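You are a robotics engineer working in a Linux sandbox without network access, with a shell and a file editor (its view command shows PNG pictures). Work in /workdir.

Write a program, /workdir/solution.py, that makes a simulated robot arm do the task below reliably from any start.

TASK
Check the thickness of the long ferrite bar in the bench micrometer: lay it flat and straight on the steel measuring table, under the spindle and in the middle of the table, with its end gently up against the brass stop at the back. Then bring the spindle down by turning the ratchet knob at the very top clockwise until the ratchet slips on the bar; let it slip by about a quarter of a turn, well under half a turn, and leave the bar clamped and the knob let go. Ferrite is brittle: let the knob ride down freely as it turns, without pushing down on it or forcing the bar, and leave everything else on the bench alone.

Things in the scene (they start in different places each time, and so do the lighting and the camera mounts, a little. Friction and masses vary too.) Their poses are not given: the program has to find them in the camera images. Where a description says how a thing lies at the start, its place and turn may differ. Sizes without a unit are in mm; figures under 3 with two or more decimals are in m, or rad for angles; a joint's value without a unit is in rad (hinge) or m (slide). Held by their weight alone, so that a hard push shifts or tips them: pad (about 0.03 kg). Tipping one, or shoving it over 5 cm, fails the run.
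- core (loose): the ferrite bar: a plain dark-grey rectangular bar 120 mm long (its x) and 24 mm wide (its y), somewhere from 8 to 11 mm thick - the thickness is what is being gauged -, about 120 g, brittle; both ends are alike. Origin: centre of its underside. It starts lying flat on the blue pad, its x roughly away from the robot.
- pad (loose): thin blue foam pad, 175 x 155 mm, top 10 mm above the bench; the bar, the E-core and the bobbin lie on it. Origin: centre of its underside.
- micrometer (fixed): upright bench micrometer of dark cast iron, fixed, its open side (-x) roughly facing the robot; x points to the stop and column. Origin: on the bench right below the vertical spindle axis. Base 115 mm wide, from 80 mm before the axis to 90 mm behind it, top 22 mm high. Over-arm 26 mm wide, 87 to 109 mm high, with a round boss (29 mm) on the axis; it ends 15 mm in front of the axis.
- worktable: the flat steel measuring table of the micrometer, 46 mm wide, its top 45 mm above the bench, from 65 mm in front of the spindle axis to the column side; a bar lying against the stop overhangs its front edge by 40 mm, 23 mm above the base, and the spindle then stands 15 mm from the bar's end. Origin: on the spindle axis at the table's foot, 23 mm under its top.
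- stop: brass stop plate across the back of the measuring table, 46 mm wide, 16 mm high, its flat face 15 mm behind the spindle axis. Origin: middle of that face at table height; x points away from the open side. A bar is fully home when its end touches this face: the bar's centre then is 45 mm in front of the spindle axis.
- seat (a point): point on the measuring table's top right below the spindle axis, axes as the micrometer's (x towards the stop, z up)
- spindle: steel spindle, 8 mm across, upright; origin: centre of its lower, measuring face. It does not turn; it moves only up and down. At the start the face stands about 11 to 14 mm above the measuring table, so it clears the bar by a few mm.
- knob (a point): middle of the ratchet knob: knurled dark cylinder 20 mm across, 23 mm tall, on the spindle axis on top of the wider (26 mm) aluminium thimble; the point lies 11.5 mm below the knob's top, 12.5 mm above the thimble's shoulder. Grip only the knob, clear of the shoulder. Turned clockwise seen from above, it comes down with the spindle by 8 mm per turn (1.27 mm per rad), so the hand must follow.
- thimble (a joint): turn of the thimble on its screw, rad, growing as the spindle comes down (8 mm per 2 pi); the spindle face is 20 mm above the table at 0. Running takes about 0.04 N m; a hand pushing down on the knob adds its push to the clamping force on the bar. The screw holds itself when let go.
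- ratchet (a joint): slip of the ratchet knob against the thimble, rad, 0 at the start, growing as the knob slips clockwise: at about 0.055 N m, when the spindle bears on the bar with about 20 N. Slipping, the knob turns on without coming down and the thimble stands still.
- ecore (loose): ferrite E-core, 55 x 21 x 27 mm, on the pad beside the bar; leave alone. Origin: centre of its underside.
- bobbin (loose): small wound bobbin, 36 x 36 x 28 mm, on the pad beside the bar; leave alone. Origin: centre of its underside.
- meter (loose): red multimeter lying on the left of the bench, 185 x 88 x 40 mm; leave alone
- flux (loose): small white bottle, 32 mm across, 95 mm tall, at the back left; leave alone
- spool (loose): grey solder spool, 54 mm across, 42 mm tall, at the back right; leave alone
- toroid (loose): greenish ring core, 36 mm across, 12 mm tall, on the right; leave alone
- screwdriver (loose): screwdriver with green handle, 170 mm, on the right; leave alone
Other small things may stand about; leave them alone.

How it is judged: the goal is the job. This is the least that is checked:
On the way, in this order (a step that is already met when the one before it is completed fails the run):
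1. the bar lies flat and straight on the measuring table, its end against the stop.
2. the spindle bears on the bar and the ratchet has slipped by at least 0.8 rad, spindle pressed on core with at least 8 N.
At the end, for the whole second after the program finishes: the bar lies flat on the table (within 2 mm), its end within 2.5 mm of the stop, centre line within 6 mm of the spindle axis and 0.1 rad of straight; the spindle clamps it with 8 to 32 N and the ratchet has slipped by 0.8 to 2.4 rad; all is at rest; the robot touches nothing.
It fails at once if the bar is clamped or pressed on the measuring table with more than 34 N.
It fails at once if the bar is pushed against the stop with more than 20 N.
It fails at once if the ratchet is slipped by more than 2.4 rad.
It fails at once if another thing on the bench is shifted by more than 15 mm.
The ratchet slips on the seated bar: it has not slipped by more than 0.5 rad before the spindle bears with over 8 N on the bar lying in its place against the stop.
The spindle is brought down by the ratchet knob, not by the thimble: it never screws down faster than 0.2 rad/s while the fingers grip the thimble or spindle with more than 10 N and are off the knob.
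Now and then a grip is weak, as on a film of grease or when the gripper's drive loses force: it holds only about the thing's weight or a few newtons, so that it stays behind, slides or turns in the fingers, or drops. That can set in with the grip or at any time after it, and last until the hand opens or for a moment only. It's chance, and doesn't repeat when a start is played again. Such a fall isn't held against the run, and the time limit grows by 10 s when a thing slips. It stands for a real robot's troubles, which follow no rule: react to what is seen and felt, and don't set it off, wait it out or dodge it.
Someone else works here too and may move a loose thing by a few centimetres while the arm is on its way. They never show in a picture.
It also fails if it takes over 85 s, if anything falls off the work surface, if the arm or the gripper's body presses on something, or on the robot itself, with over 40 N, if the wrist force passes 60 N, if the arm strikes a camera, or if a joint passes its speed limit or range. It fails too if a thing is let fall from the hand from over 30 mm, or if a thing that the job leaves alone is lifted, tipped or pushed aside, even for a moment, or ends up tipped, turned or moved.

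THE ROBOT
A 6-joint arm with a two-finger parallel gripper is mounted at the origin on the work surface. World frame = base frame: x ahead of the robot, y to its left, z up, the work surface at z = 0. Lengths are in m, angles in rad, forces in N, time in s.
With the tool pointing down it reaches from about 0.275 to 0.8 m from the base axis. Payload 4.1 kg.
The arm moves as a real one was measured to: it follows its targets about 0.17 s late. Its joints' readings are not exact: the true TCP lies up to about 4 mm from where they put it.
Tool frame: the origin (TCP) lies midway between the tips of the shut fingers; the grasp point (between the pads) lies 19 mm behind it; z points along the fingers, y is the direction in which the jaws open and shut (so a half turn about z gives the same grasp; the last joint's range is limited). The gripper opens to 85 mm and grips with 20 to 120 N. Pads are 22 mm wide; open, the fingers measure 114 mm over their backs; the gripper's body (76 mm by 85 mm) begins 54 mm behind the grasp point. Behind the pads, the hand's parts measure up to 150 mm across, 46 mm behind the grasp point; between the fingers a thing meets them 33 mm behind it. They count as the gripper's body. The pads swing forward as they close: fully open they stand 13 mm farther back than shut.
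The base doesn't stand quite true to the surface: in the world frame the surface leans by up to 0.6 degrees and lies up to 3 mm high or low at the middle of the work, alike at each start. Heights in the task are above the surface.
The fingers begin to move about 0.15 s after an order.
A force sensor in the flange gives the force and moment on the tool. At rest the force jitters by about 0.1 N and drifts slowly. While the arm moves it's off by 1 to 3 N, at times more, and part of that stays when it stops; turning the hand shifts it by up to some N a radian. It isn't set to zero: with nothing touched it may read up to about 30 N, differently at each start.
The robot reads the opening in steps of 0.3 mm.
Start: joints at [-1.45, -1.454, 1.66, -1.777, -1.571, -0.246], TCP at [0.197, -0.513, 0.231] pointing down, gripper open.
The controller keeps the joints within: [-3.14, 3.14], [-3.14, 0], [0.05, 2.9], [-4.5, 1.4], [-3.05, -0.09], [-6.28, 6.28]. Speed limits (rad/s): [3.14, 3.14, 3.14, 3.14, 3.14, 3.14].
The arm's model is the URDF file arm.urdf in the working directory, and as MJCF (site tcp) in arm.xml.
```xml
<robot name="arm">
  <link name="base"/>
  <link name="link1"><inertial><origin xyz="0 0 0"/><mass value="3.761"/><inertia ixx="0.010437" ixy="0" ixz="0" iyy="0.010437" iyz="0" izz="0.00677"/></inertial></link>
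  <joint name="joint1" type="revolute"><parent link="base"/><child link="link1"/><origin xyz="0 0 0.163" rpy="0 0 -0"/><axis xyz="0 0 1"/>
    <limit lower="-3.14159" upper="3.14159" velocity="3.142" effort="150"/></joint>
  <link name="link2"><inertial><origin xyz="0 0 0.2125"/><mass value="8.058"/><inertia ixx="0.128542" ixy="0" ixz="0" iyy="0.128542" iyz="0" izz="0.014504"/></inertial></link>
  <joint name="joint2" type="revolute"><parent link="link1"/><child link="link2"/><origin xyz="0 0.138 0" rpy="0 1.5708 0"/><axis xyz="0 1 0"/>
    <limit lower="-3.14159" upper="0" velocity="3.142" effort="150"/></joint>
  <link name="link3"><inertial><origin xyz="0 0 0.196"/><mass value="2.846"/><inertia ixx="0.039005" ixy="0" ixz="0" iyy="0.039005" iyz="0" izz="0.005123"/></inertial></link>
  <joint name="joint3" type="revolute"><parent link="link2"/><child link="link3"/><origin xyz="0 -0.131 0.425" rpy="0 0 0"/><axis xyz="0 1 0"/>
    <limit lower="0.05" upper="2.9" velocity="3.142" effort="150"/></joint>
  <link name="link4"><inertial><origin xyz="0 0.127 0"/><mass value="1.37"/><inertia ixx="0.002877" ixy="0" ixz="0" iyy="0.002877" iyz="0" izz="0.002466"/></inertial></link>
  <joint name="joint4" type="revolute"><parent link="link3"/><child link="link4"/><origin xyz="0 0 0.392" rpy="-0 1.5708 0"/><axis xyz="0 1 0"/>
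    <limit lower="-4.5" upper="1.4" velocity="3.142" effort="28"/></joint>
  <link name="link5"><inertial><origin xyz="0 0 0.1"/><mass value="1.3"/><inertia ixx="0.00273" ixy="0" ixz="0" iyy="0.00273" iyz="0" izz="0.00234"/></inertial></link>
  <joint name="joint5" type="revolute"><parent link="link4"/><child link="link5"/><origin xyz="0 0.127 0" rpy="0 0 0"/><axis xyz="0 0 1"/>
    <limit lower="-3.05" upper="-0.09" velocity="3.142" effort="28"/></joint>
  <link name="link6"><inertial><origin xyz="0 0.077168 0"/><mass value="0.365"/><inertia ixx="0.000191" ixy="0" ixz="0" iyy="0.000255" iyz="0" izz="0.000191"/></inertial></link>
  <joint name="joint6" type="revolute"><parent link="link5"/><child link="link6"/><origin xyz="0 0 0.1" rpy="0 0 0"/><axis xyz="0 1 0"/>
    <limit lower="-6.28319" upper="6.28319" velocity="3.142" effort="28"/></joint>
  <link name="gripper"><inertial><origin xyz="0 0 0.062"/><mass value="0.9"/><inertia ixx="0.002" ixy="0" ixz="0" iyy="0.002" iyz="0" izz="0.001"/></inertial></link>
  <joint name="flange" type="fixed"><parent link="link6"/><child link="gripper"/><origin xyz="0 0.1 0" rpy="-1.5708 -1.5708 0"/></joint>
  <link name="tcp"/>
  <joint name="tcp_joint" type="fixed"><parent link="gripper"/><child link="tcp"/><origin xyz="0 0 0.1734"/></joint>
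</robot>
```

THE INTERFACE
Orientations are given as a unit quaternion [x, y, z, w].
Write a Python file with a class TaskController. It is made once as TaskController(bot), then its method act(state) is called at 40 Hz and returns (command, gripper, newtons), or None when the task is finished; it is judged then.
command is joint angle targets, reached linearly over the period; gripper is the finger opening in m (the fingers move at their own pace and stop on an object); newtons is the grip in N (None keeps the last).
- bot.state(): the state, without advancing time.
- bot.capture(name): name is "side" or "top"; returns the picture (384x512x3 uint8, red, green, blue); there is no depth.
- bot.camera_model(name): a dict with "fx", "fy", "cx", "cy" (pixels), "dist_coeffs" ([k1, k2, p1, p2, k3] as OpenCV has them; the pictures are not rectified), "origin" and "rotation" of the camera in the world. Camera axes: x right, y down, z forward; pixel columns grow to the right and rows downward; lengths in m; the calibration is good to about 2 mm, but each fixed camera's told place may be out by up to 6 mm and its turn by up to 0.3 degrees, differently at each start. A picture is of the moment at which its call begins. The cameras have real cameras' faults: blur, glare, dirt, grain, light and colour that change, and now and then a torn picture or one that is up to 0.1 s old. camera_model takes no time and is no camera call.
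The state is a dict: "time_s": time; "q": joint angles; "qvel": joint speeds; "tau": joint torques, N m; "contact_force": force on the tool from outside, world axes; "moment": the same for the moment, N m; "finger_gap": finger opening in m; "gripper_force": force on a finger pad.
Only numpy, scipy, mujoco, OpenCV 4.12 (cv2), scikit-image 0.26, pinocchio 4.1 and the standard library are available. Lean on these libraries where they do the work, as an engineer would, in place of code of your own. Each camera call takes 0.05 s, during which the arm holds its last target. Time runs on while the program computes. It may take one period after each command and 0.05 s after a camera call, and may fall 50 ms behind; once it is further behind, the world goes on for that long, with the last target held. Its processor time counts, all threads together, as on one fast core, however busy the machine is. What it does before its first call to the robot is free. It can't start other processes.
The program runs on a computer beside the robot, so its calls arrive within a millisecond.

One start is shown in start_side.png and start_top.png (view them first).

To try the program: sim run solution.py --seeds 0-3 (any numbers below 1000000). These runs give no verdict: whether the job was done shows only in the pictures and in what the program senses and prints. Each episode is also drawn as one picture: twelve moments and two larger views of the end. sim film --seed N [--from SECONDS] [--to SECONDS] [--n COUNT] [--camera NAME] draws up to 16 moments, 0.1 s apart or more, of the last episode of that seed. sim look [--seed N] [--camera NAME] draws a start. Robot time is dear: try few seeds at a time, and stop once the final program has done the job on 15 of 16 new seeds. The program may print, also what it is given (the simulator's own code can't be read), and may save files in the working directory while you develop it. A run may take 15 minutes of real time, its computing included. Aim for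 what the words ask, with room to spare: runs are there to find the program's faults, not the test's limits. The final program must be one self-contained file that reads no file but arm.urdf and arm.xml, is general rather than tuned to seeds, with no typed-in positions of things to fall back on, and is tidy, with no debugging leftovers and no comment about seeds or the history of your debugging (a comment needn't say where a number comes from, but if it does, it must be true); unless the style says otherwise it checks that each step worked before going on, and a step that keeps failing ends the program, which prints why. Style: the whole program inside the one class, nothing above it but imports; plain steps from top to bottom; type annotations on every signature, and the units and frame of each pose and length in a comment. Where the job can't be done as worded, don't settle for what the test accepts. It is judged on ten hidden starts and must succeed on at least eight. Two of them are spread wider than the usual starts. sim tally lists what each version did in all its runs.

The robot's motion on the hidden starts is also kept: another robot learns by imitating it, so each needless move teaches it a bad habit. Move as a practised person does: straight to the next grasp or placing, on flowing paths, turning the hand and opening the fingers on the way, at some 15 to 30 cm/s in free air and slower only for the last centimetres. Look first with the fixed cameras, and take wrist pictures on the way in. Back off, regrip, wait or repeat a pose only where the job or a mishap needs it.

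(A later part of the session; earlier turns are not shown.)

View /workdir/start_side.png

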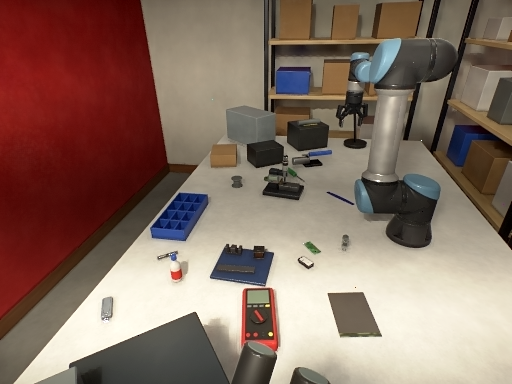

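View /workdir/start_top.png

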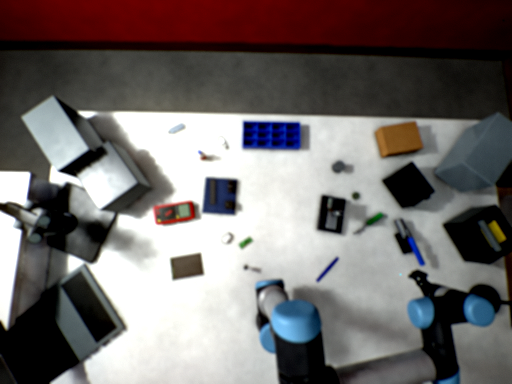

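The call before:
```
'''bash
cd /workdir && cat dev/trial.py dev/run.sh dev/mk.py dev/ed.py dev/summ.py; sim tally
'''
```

```text
from collections import deque
from collections.abc import Callable, Generator
from typing import Any

import cv2
import mujoco
import numpy as np
from scipy.interpolate import BPoly, make_interp_spline
from scipy.spatial.transform import Rotation


class TaskController:
    """Lays the ferrite bar in the bench micrometer and clamps it with the ratchet knob.

    Units are m, rad, N and s. A pose is [x, y, z, yaw, pitch] in the world frame; pitch lifts the x axis.
    A thing's pose is that of its origin. The hand's pose is that of the TCP: at pitch 0 the fingers
    point down, and the jaws close along the pose's y. A box is [x0, x1, y0, y1, z0, z1].
    The steps are generators, and each yield lets one control period pass.
    """

    class Mishap(Exception):
        """A step did not work; the text says why."""

    PERIOD = 0.025  # s
    TRIES = 5  # attempts at a step before the program gives up

    # Boxes (m), each in its thing's own frame, listed from back to front as the side camera sees them.
    PAD = np.array([-87.5, 87.5, -77.5, 77.5, 0, 10]) / 1000
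    BAR = np.array([-60, 60, -12, 12, 0, 9.5]) / 1000
    BASE = np.array([-80, 90, -57.5, 57.5, 0, 22]) / 1000
    TABLE = np.array([-65, 21, -23, 23, 22, 45]) / 1000
    FRAME = np.array([  # the micrometer as it looks: its rounded edges make it a little smaller
        [-78, 88, -55.5, 55.5, 1.8, 20.2],  # base
        [-78, 88, 53.5, 55.5, 18.2, 20.2],  # glint on the base's edge
        [33.7, 70.8, -15.8, 15.8, 21, 108.1],  # column
        [-63.6, 21.4, -23, 23, 21, 44],  # table
        [-63.6, 21.4, 21, 23, 42, 44],  # glint on the table's edge
        [-8, 8, -8, 8, 43.9, 44],  # anvil
        [16, 23, -23, 23, 44, 60],  # stop
        [13, 33.7, -12.3, 12.3, 87.3, 108.1],  # over-arm
        [24.3, 71.8, 15.8, 30.6, 58.6, 90.7]]) / 1000  # display
    TOWER = np.array([  # its round parts, as boxes that face the camera
        [-3.6, 3.6, -3.6, 3.6, 56, 87],  # spindle
        [-13.1, 13.1, -13.1, 13.1, 87.3, 108],  # boss
        [-12.7, 12.7, -12.7, 12.7, 108, 138.1],  # sleeve
        [-12.7, 12.7, -12.7, 12.7, 138.1, 152.3],  # thimble
        [-9, 9, -9, 9, 152.3, 178.9]]) / 1000  # knob
    HAND = np.array([  # in the frame of the hand's pose, as it looks when holding the bar
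        [-7.7, 11.7, -17, -12, 4.2, 38],  # far finger
        [-7.7, 11.7, -35, -12, 38, 54],  # far link
        [-7.7, 11.7, 12, 17, 4.2, 38],  # near finger
        [-7.7, 11.7, 12, 35, 38, 54],  # near link
        [-10.4, 14.4, -47, 47, 54, 80]]) / 1000  # knuckles
    HELD_BAR = np.array([  # the bar as it looks, in halves because the hand may shade one
        [0, 59, -11, 11, 1.3, 9],
        [-59, 0, -11, 11, 1.3, 9]]) / 1000

    # Lengths (m) in the micrometer's frame.
    HOME_X = -0.045  # the bar's centre when its end is at the stop
    LANDING_X = -0.073  # the bar's centre as it is set down, its end short of the spindle
    LINE_UP_X = -0.135  # the bar's centre when its end is just in front of the table
    KNOB_GRIP_Z = 0.163  # the TCP on the knob, the fingertips clear of the thimble's shoulder
    KNOB_WIDTH = 0.020
    LEAD = 0.008 / (2 * np.pi)  # m that the knob sinks per rad

    LEAN = 0.2  # rad of hand pitch, so that it holds the bar's middle and still clears the thimble
    GRASP_X = -0.007  # m along the bar from its centre to the TCP, if there is room for the fingers
    OPEN = 0.044  # m between the fingers on the way to the bar or the knob
    SAFE_Z = 0.225  # m, world: the fingertips pass over the micrometer
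    LEVER = 0.273  # m from the point to which the moment refers down to the TCP
    WRIST_DRAG = 0.028  # N m that the last joint itself takes per rad/s
    GIVE = np.array([0.0009, 0.0009, 0.0003])  # m/s per N that the hand yields on the knob, world axes
    TURN_RATE = 1.0  # rad/s
    SLIP = np.pi / 2  # rad that the ratchet is to slip

    def __init__(self, bot: Any) -> None:
        cv2.setNumThreads(1)
        self.model = mujoco.MjModel.from_xml_path("arm.xml")
        self.data = mujoco.MjData(self.model)
        self.bot = bot
        self.cameras = {name: dict(bot.camera_model(name)) for name in ("side", "top")}
        for camera in self.cameras.values():
            camera["origin"] = np.float32(camera["origin"])  # m, world
            camera["axes"] = np.float32(Rotation.from_quat(camera["rotation"]).as_matrix())

        self.forces: deque[np.ndarray] = deque(maxlen=40)  # N, world axes, the latest readings
        self.moments: deque[np.ndarray] = deque(maxlen=40)  # N m, likewise
        self.torques: list[float] = []  # N m on the knob, in each period of the present turn
        self.sense(bot.state())
        self.joints = np.array(self.state["q"], float)  # rad, as commanded
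        self.target = self.hand.copy()  # the hand's commanded pose
        self.velocity = np.zeros(5)  # its change per s
        self.path: Any = None  # the hand's commanded pose as a spline over time, or None
        self.opening, self.grip = self.OPEN, 40.0  # m, N
        self.least_gap = 0.0  # m; while the bar is held, fingers closer than this mean that it has slipped
        self.last_held = np.zeros(5)  # the hand's pose when it last had the bar, or tried to take it

        self.first_look: dict[str, np.ndarray] = {}  # each camera's picture of the start
        self.pad, self.bar, self.micrometer = np.zeros((3, 5))  # poses
        self.spot = np.zeros(5)  # the bar's pose at the start, where there is room round it
        self.side_score = 0.0  # how clearly the side camera showed it there
        self.side_bias = np.zeros(5)  # the bar's pose as the side camera alone sees it, less its best estimate
        self.sight = np.zeros(3)  # m, world: a point on the side camera's line of sight to the seat
        self.shift = np.zeros(3)  # m, world: how far the side camera's error displaces things there
        self.in_hand = np.zeros(3)  # m, the held bar's origin from the TCP: along the bar, across it, up
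        self.tare = np.zeros(3)  # N, world axes: what the joint torques tell with nothing touched
        self.orbit = 0.0  # m per rad that the hand swings sideways to keep the knob as its pivot
        self.slipped = 0.0  # rad of ratchet slip so far
        self.steps = self.run()

    def act(self, state: dict) -> tuple[np.ndarray, float, float] | None:
        self.sense(state)
        try:
            next(self.steps)
        except StopIteration:
            return None
        except self.Mishap as mishap:
            print(f"Giving up: {mishap}.")
            return None
        if self.path is not None:
            due = min(self.now() + self.PERIOD, self.path.t[-1])
            self.target, self.velocity = self.path(due), self.path(due, 1)
            if due == self.path.t[-1]:
                self.path, self.velocity = None, np.zeros(5)
        return self.joints_for(self.target), self.opening, self.grip

    # ------------------------------------------------------------------ the job

    def run(self) -> Generator:
        yield from self.survey()
        for attempt in range(1, self.TRIES + 1):
            try:
                if attempt > 1:
                    yield from self.recover()
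                if self.on_table():
                    yield from self.take_bar_on_table()
                else:
                    yield from self.pick_bar(first_try=attempt == 1)
                    yield from self.lay_bar()
                yield from self.push_bar_home()
                yield from self.grip_knob()
                self.check_bar_centred()
                break
            except self.Mishap as mishap:
                if attempt == self.TRIES:
                    raise
                print(f"Trying again: {mishap}.")
        yield from self.clamp_bar()
        yield from self.withdraw()

    def survey(self) -> Generator:
        """Find the pad, the bar on it and the micrometer."""
        for _ in range(self.TRIES):
            self.first_look = {name: self.photograph(name, 4) for name in self.cameras}
            light = {name: np.log(self.grey(picture) + 30) for name, picture in self.first_look.items()}
            not_blue = {name: light[name] - 3 * self.blueness(picture) for name, picture in self.first_look.items()}
            places = self.grid(np.array([0.55, 0, 0, 0, 0]), 0.48, 0.016, 0.9, 0.18)
            reach = np.hypot(places[:, 0], places[:, 1])
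            places = places[(reach > 0.38) & (reach < 0.82) & (places[:, 0] > 0.33)]
            self.pad = self.find_plates(not_blue, places, self.PAD, 1)[0]
            places = places[np.linalg.norm(places[:, :2] - self.pad[:2], axis=1) > 0.13]
            if self.find_bar_on_pad(self.first_look, self.pad * [1, 1, 1, 0, 1], 0.075, 1.5):
                self.spot = self.bar.copy()
                for guess in self.find_plates(light, places, self.BASE, 3):
                    if (yield from self.measure_micrometer(guess)):
                        return
            yield from self.wait(0.3)
        raise self.Mishap("the bar and the micrometer can't be found")

    def pick_bar(self, first_try: bool) -> Generator:
        """Go to the bar, feel for what it lies on, and grip it."""
        self.approach_bar()
        yield from self.until_near(self.bar, 0.1)
        if first_try and self.bar_has_moved():
            print("The bar seems to have been moved; looking again.")
            if not (yield from self.find_bar_below_hand(self.bar)):
                raise self.Mishap("the bar has gone from its place")
            self.approach_bar()
        while self.path is not None and self.state["gripper_force"] < 0.5 and self.jolt()[2] < 4:
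            yield from self.tick()
        touched, aslant = self.path is not None, abs(self.bar[4]) > 0.03
        self.halt([0, 0, 0.0029])  # the pads swing 0.002 m forward as they close
        if self.hand[2] > self.bar[2] + 0.007 or not (touched or aslant):
            raise self.Mishap("the fingers did not come down beside the bar")
        yield from self.close_on_bar()
        if aslant or not 0 <= self.in_hand[0] <= 0.025:
            raise self.Mishap("the bar has to be laid down where it can be gripped better")

    def approach_bar(self) -> None:
        """Start down to the bar: high while the micrometer is on the way, warily if the bar has strayed."""
        strayed = abs(self.local(self.spot, self.bar[:3])[1]) > 0.012 or abs(self.bar[2] - self.spot[2]) > 0.003
        self.in_hand = np.array([-(self.free_grasp_x() if strayed else self.GRASP_X), 0, -0.0022])
        self.opening, self.last_held = self.OPEN, self.grasp_pose(0)
        way = np.linspace(self.target[:2], self.bar[:2])
        in_the_way = np.linalg.norm(way - self.micrometer[:2], axis=1).min() < 0.17
        height = self.target[2] - self.bar[2]  # m
        above = [self.grasp_pose(height)] * (3 if in_the_way or strayed else 1) + [self.grasp_pose(min(height, 0.1))]
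        slow, creep = (0.045, 0.016) if strayed else (0.017, 0.012)  # m, m/s
        self.follow(above + [self.grasp_pose(-0.011)], 0.3, slow, creep)

    def close_on_bar(self) -> Generator:
        """Grip the bar across its width, a second time if the grip does not build up."""
        for _ in range(2):
            self.opening, self.grip = 0.0, 60.0
            deadline = self.now() + 0.9
            while self.state["gripper_force"] < 40 and self.now() < deadline:
                yield from self.tick()
            if not 0.020 < self.state["finger_gap"] < 0.027:
                raise self.Mishap("the fingers did not close on the bar's width")
            if self.state["gripper_force"] >= 40:
                self.least_gap = 0.0208
                return
            yield from self.let_go()
        raise self.Mishap("the grip on the bar stays weak")

    def lay_bar(self) -> Generator:
        """Carry the bar round to the micrometer's open side, line it up, and set it down on the table."""
        self.micrometer[2] = self.target[2] + self.in_hand[2] - self.bar[2]  # the bench's height as felt
        line_up = self.line_up_x()
        lifted = self.target + [0, 0, 0.07 - self.bar[2], 0, 0]
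        self.follow([lifted, lifted] + self.way_round(lifted) + [self.carry_pose(line_up, 0.02)], 0.25)
        yield from self.arrive(0.006)

        views = [(self.bot.state(), self.bot.capture("side")) for _ in range(3)]
        self.follow([self.carry_pose(line_up + 0.045, 0.014)], 0.06)
        pitch = yield from self.measure_held_bar(views)

        over = self.carry_pose(self.LANDING_X, 0.01)
        self.follow([over, over, self.carry_pose(self.LANDING_X, -0.008)], 0.08, 0.0125, 0.007)
        while self.path is not None and self.jolt()[2] < (1.5 if self.hand[2] < over[2] - 0.003 else 4):
            yield from self.tick()
        if self.path is None:
            raise self.Mishap("the bar did not meet the table")
        self.halt([0, 0, 0.0006])
        self.in_hand[2] += min(pitch + 0.01, 0) * self.BAR[1]  # a drooping bar lands on its tip
        table = self.hand[2] + self.in_hand[2]  # m, world
        if table > self.micrometer[2] + self.TABLE[5] + 0.008:
            raise self.Mishap("the bar met something above the table")
        self.place_micrometer(table)

    def push_bar_home(self) -> Generator:
        """Slide the bar along the table's middle until its end touches the stop, and let it go."""
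        x = self.local(self.micrometer, self.target[:3])[0] + self.in_hand[0]  # m, the bar's centre
        start = self.carry_pose(min(x + 0.008, self.HOME_X - 0.006), 0.0006)
        self.follow([start, start, self.carry_pose(self.HOME_X + 0.008, 0.0006)], 0.014, 0.012, 0.005)
        forward = self.attitude(self.micrometer)[:, 0]
        yield from self.wait(0.3)
        while self.path is not None and self.side_jolt() @ forward > -1.2:
            yield from self.tick()
        felt_stop = self.path is not None
        self.halt(-0.0002 * forward)
        short = self.HOME_X - self.in_hand[0] - self.local(self.micrometer, self.hand[:3])[0]  # m
        if felt_stop and short > 0.007:
            raise self.Mishap("the bar was blocked short of the stop")
        self.bar = self.at(self.micrometer, self.HOME_X, 0, self.TABLE[5])
        if not felt_stop:
            raise self.Mishap("the stop was not felt")
        yield from self.let_go()

    def take_bar_on_table(self) -> Generator:
        """Grip the bar again where it lies on the table, whose height has been felt."""
        x, y, _ = self.local(self.micrometer, self.bar[:3])
        self.in_hand = np.array([-self.GRASP_X, 0, -0.0022])
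        grasp = self.carry_pose(x, 0.0005, y)
        above = grasp + [0, 0, max(self.target[2] - grasp[2], 0), 0, 0]
        above[:2] -= 0.25 * (above[2] - grasp[2]) * self.attitude(self.micrometer)[:2, 0]
        self.follow([above, above, above, grasp], 0.15, 0.004, 0.02)
        yield from self.arrive(0.0007)
        yield from self.close_on_bar()

    def grip_knob(self) -> Generator:
< truncated lines 272-769 >
...d axes), free of the sensor's drift."""
        return self.forces[-1] - np.median(list(self.forces)[-12:][:7], 0)

    def side_jolt(self) -> np.ndarray:
        """Sudden change of the level force on the fingertips (N, world axes), from the quieter moment."""
        return np.cross([0, 0, 1 / self.LEVER], self.moments[-1] - np.median(list(self.moments)[-12:][:7], 0))

    def steady_force(self) -> np.ndarray:
        """Force on the fingertips (N, world axes) from the joint torques.

        It holds only while the arm moves slowly, but unlike the wrist sensor it keeps its zero as the hand turns.
        """
        jacobian = self.jacobian(self.state["q"])[:3, :5]
        mujoco.mj_forward(self.model, self.data)
        load = self.data.qfrc_bias[:5] - self.state["tau"][:5]  # N m beyond what gravity takes
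        return np.linalg.lstsq(jacobian.T, load, rcond=None)[0] - self.tare

    def knob_torque(self, count: int) -> float:
        """Mean torque (N m) on the knob over the last periods; infinite until there are enough of them."""
        return float(np.mean(self.torques[-count:])) if len(self.torques) >= count else np.inf

    # ------------------------------------------------------------------ moving

    def now(self) -> float:
        return self.bot.state()["time_s"]

    def tick(self) -> Generator:
        """Let one period pass, minding the held bar and anything in the hand's way."""
        yield
        if self.least_gap:
            self.last_held = self.hand
            if self.state["finger_gap"] < self.least_gap:
                raise self.Mishap("the bar slipped in the fingers")
        if self.path is not None and self.now() > self.path.t[0] + 0.3:
            up = self.forces[-1][2] - np.median(self.forces, 0)[2]  # N
            sideways = np.linalg.norm((self.moments[-1] - np.median(self.moments, 0))[:2]) / self.LEVER  # N
            if up > 15 or sideways > 10:
                self.halt([0, 0, 0])
                raise self.Mishap("the hand bumped into something")

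    def wait(self, seconds: float) -> Generator:
        end = self.now() + seconds
        while self.now() < end:
            yield from self.tick()

    def until_near(self, pose: np.ndarray, distance: float) -> Generator:
        """Go on until the TCP is within `distance` (m) of a pose, or the path ends."""
        while self.path is not None and np.linalg.norm(self.hand[:3] - pose[:3]) > distance:
            yield from self.tick()

    def arrive(self, distance: float) -> Generator:
        """Go on until the path has ended and the TCP is within `distance` (m) of its end."""
        while self.path is not None:
            yield from self.tick()
        deadline = self.now() + 1.5
        while np.linalg.norm(self.hand[:3] - self.target[:3]) > distance:
            if self.now() > deadline:
                raise self.Mishap("the hand can't reach its place")
            yield from self.tick()

    def follow(self, poses: list[np.ndarray], speed: float, last: float = 0.0, creep: float = 0.0) -> None:
        """Start along the Bezier curve with these control poses, flowing on from the present motion.

        The hand goes at up to `speed` (m/s), and over the `last` stretch (m) at `creep` (m/s).
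        """
        metric = np.array([1, 1, 1, 0.15, 0.15])  # a rad counts as 0.15 m
        points = np.array([self.target] + [self.target + 0.08 * self.velocity] * bool(self.velocity.any()) + poses)
        curve = BPoly(points[:, None], [0, 1])(np.sin(np.linspace(0, np.pi / 2, 300)))
        lengths = np.linalg.norm(np.diff(curve, axis=0) * metric, axis=1) + 1e-9
        gone = np.cumsum(lengths) - lengths / 2
        speeding_up = np.sqrt(np.sum((self.velocity * metric) ** 2) + 2 * 0.7 * gone)
        slowing_down = np.sqrt(creep ** 2 + 2 * 0.45 * np.maximum(lengths.sum() - last - gone, 0))
        speeds = np.minimum(np.maximum(speed, np.linalg.norm(self.velocity * metric) - 5 * gone),
                            np.minimum(speeding_up, slowing_down))
        self.path = make_interp_spline(self.now() + np.r_[0, np.cumsum(lengths / speeds)], curve, k=1)

    def halt(self, offset: Any) -> None:
        """Leave the path and hold the hand at an offset (m, world) from where it is."""
        self.path, self.velocity = None, np.zeros(5)
        self.target = self.hand + np.r_[offset, 0, 0]

    @staticmethod
    def attitude(poses: np.ndarray) -> np.ndarray:
        """Rotation matrices of poses."""
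        return Rotation.from_euler("ZY", poses[..., 3:] * [1, -1]).as_matrix()

    def at(self, pose: np.ndarray, x: float, y: float, z: float) -> np.ndarray:
        """A pose shifted by x, y, z (m) along its own axes."""
        return pose + np.r_[self.attitude(pose) @ [x, y, z], 0, 0]

    def local(self, pose: np.ndarray, points: np.ndarray) -> np.ndarray:
        """World points (m) in the frame of a pose."""
        return (points - pose[:3]) @ self.attitude(pose)

    def tool_frame(self, joints: np.ndarray) -> tuple[np.ndarray, np.ndarray]:
        """The TCP (m, world) and the axes of the hand's pose, whose z points away from the fingertips."""
        self.data.qpos[:] = joints
        mujoco.mj_kinematics(self.model, self.data)
        site = self.data.site("tcp")
        return site.xpos.copy(), site.xmat.reshape(3, 3) * [1, -1, -1]

    def pose_at(self, joints: np.ndarray) -> np.ndarray:
        """The hand's pose at these joint angles; its yaw counts whole turns."""
        position, axes = self.tool_frame(joints)
        yaw = np.unwrap([joints[0] - joints[5], np.arctan2(axes[1, 0], axes[0, 0])])[1]
        return np.r_[position, yaw, np.arcsin(axes[2, 0])]

    def jacobian(self, joints: np.ndarray) -> np.ndarray:
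        """The TCP's velocity and spin (world axes) per joint speed."""
        self.tool_frame(joints)
        mujoco.mj_comPos(self.model, self.data)
        jacobian = np.zeros((6, 6))
        mujoco.mj_jacSite(self.model, self.data, jacobian[:3], jacobian[3:], self.model.site("tcp").id)
        return jacobian

    def joints_for(self, pose: np.ndarray) -> np.ndarray:
        """Joint angles for a pose of the hand, by damped Newton steps from the last command."""
        wanted = self.attitude(pose)
        for _ in range(3):
            position, axes = self.tool_frame(self.joints)
            error = np.r_[pose[:3] - position, Rotation.from_matrix(wanted @ axes.T).as_rotvec()]
            jacobian = self.jacobian(self.joints)
            self.joints = self.joints + np.linalg.solve(jacobian.T @ jacobian + 1e-5 * np.eye(6), jacobian.T @ error)
        return self.joints.copy()
import pickle as _pk, inspect as _in
class _Spy:
    def __init__(s,bot,log): s.b=bot; s.log=log
    def state(s): return s.b.state()
    def camera_model(s,n): return s.b.camera_model(n)
    def capture(s,n):
        st=s.b.state(); im=s.b.capture(n); s.log.append((n,st,im)); return im
_TC=TaskController
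class TaskController(_TC):
    def __init__(self,bot):
        self._pics=[]; self._log=[]; self._ev=[]; self._raw=bot; self._last=''
        super().__init__(_Spy(bot,self._pics))
        self._tag='%08d'%int(abs(bot.camera_model('top')['origin'][0])*1e8); print('TAG',self._tag)
    def _stack(self):
        g=self.steps; n=[]
        while g is not None and hasattr(g,'gi_code'): n.append(g.gi_code.co_name); g=g.gi_yieldfrom
        return [k for k in n if k not in('run','tick','wait','arrive','until_near','fit','turn_knob')]
    def _hook(self,r): return r
    def act(self,s):
        r=super().act(s); k=self._stack(); tag=k[-1] if k else 'end'
        if r is not None: r=self._hook(r)
        if tag!=self._last:
            self._ev.append((tag,s['time_s'],{a:np.array(getattr(self,a,0)).copy() for a in('bar','pad','micrometer','in_hand','shift','sight','hand','side_bias')})); self._last=tag
        self._log.append(dict(s,tag=tag,x=self.target.copy(),p=self.hand.copy(),cg=self.opening))
        if r is None or len(self._log)%getattr(self,"_every",400)==0:
            _pk.dump(dict(log=self._log,ev=self._ev,pics=self._pics,cam={n:self._raw.camera_model(n) for n in('side','top')}),open(f'/workdir/data/r{self._tag}.pkl','wb'))
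        return r

_T2=TaskController
class TaskController(_T2):
    _every=100
    _t0=None; _done=False
    def _hook(self,r):
        tag,dt,dur,gap={'39099453': ('lay_bar', 1.2, 0.15, 0.028), '38985726': ('measure_held_bar', 0.1, 0.15, 0.028), '38918427': ('push_bar_home', 0.0, 0.2, 0.028), '36174043': ('screw_down', 1.0, 9.0, 0.0215)}[self._tag]; t=self.state['time_s']
        if self._t0 is None and tag in self._stack(): self._t0=t+dt
        if tag=='moved' and self._t0 is None and self._last=='measure_micrometer': pass
        if self._t0 is not None and not self._done and t>self._t0:
            if t>self._t0+dur or r[1]>.04: self._done=True
            else: return r[0],gap,r[2]
        return r
    def survey(self):
        yield from super().survey()
        tag,dx,dy,da={'39099453': ('lay_bar', 1.2, 0.15, 0.028), '38985726': ('measure_held_bar', 0.1, 0.15, 0.028), '38918427': ('push_bar_home', 0.0, 0.2, 0.028), '36174043': ('screw_down', 1.0, 9.0, 0.0215)}[self._tag]
        if tag=='moved': self.bar=self.bar+[dx,dy,0,da,0]; print('true',self.spot.round(4)); self.spot=self.bar.copy()
#!/bin/bash
# usage: run.sh seeds [extra.py]
cd /workdir; cat solution.py dev/harness.py $2 > dev/trial.py
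sim run dev/trial.py --seeds $1 > /tmp/o.txt; cat /tmp/o.txt | grep -v -e TAG -e 'printed:'
python - <<'P'
import re,os
for blk in re.split(r'\n(?=seed \d+:)',open('/tmp/o.txt').read()):
    m=re.search(r'seed (\d+):.*?TAG (\d+)',blk,re.S)
    if m and os.path.exists(f'data/r{m[2]}.pkl'): os.rename(f'data/r{m[2]}.pkl',f'data/run{m[1]}.pkl')
P
import sys; sys.path.insert(0,'/workdir/dev')
from util import *
cases={}
for a in sys.argv[1:]:
    s,tag,dt,dur,gap=a.split(','); cases['%08d'%int(abs(load(s)['cam']['top']['origin'][0])*1e8)]=(tag,float(dt),float(dur),float(gap))
open('/workdir/dev/x2.py','w').write(f'''
_T2=TaskController
class TaskController(_T2):
    _every=100
    _t0=None; _done=False
    def _hook(self,r):
        tag,dt,dur,gap={cases!r}[self._tag]; t=self.state['time_s']
        if self._t0 is None and tag in self._stack(): self._t0=t+dt
        if tag=='moved' and self._t0 is None and self._last=='measure_micrometer': pass
        if self._t0 is not None and not self._done and t>self._t0:
            if t>self._t0+dur or r[1]>.04: self._done=True
            else: return r[0],gap,r[2]
        return r
    def survey(self):
        yield from super().survey()
        tag,dx,dy,da={cases!r}[self._tag]
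        if tag=='moved': self.bar=self.bar+[dx,dy,0,da,0]; print('true',self.spot.round(4)); self.spot=self.bar.copy()
''')
import re
class Ed:
    def __init__(e): e.s=open('/workdir/solution.py').read()
    def rep(e,a,b):
        assert e.s.count(a)==1,(e.s.count(a),a); e.s=e.s.replace(a,b)
    def fn(e,name,new):
        m=re.search(r'    def %s\(.*?(?=\n    def |\n    @static|\n    # ---|\Z)'%name,e.s,re.S); assert m,name
        e.s=e.s[:m.start()]+new.strip('\n')+'\n'+e.s[m.end():]
    def save(e): open('/workdir/solution.py','w').write(e.s)
import sys; sys.path.insert(0,'/workdir/dev')
from plot import *
np.set_printoptions(suppress=True,linewidth=220,precision=2)
for s in sys.argv[1:]:
    D=pickle.load(open(f'/workdir/data/run{s}.pkl','rb')); A=arr(D['log']); t=A['time_s']; tag=A['tag']; F=A['contact_force']; P=A['p']; o=[s.rjust(4)]
    ev={}
    for e in D['ev']: ev.setdefault(e[0],e)
    def first(n): return np.nonzero(tag==n)[0][0]
    try:
        i=first('close_on_bar'); o.append('padz %5.1f pk %4.1f'%(P[i,2]*1e3,(F[i:i+6,2]-np.median(F[i-12:i-4,2])).max()))
        i=first('push_bar_home'); f0=np.median(F[i-14:i-5],0); j=i+np.nonzero(tag[i:]!='push_bar_home')[0][0]
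        o.append('| land dz %4.1f pk %3.1f slideFz %4.1f'%((P[i,2]-ev['lay_bar'][2]['micrometer'][2]-.045-.0022)*1e3,(F[i:i+6,2]-f0[2]).max(),(F[j-20:j-4,2]-f0[2]).mean()))
        o.append('stop %4.1f'%np.linalg.norm((F[j-2:j+8]-np.median(F[j-14:j-4],0))[:,:2],axis=1).max())
        m0=ev['push_bar_home'][2]['micrometer']; m1=P[j].copy(); m1[:2]+=(.045+ev['push_bar_home'][2]['in_hand'][0])*np.r_[np.cos(m0[3]),np.sin(m0[3])]; c,sn=np.cos(m0[3]),np.sin(m0[3]); R=np.array([[c,sn],[-sn,c]])
        o.append('short %4.1f s %4.1f sag %4.1f'%((R@(m0-m1)[:2])[0]*1e3,ev['push_bar_home'][2]['in_hand'][0]*1e3,-ev['push_bar_home'][2]['in_hand'][2]*1e3-2.2))
        k=np.nonzero((tag=='screw_down')|(tag=='slip_ratchet'))[0]; th=P[k[0],3]-P[k,3]
        o.append('| knob dy %4.1f'%((R@(P[k[0],:2]-m0[:2]))[1]*1e3))
        z=P[k,0]+1j*P[k,1]; co=np.linalg.lstsq(np.c_[np.ones(len(k)),np.exp(-1j*th)],z,rcond=None)[0][0]
        o.append('axis-vision %s'%(R@(np.r_[co.real,co.imag]-m0[:2])*1e3).round(1))
        T=A['tau'][:,5]-.028*A['qvel'][:,5]; a=np.nonzero(tag=='screw_down')[0]; b=np.nonzero(tag=='slip_ratchet')[0]
        e=[i for i in range(b[-1],len(t)) if A['gripper_force'][i]<1][0]
        o.append('knee %.2f slip %.2f run %.3f slipT %.3f Fz %.1f'%(P[a[0],3]-P[b[0],3]-.2,P[b[0],3]-P[e,3]+.2,T[a[25:-10]].mean(),T[b[:-10]].mean(),F[b[0]-1:b[0]+3,2].max()-np.median(F[a[-25:-12],2])))
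    except Exception as ex: o.append('...'+repr(ex)[:30])
    print(*o,'T %.1f'%t[-1])
version 1, dev/probe0.py: 2 runs, on seeds 0-1; peak wrist force 0 N, highest fall 0 mm, largest shift of a thing to be left alone 0 mm
version 2, dev/probe0.py: 24 runs, on seeds 0-23; peak wrist force 0 N, highest fall 0 mm, largest shift of a thing to be left alone 0 mm
version 3, dev/exp1.py: 1 runs, on seeds 0; peak wrist force 17 N, highest fall 0 mm, largest shift of a thing to be left alone 0 mm
version 4, dev/trial.py: 2 runs, on seeds 0-1; peak wrist force 14 N, highest fall 0 mm, largest shift of a thing to be left alone 1 mm
version 5, dev/trial.py: 1 runs, on seeds 3; peak wrist force 64 N, highest fall 0 mm, largest shift of a thing to be left alone 0 mm
version 6, dev/trial.py: 1 runs, on seeds 0; peak wrist force 9 N, highest fall 0 mm, largest shift of a thing to be left alone 0 mm
version 7, dev/trial.py: 6 runs, on seeds 2-7; peak wrist force 61 N, highest fall 3 mm, largest shift of a thing to be left alone 7 mm
version 8, dev/trial.py: 2 runs, on seeds 3-4; peak wrist force 62 N, highest fall 28 mm, largest shift of a thing to be left alone 3 mm
version 9, dev/trial.py: 4 runs, on seeds 5-8; peak wrist force 8 N, highest fall 0 mm, largest shift of a thing to be left alone 1 mm
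version 10, dev/trial.py: 4 runs, on seeds 9-12; peak wrist force 22 N, highest fall 0 mm, largest shift of a thing to be left alone 1 mm
version 11, dev/trial.py: 6 runs, on seeds 13-18; peak wrist force 21 N, highest fall 0 mm, largest shift of a thing to be left alone 4 mm
version 12, dev/trial.py: 4 runs, on seeds 19-22; peak wrist force 39 N, highest fall 49 mm, largest shift of a thing to be left alone 1 mm
The program as it stands hasn't run.
```

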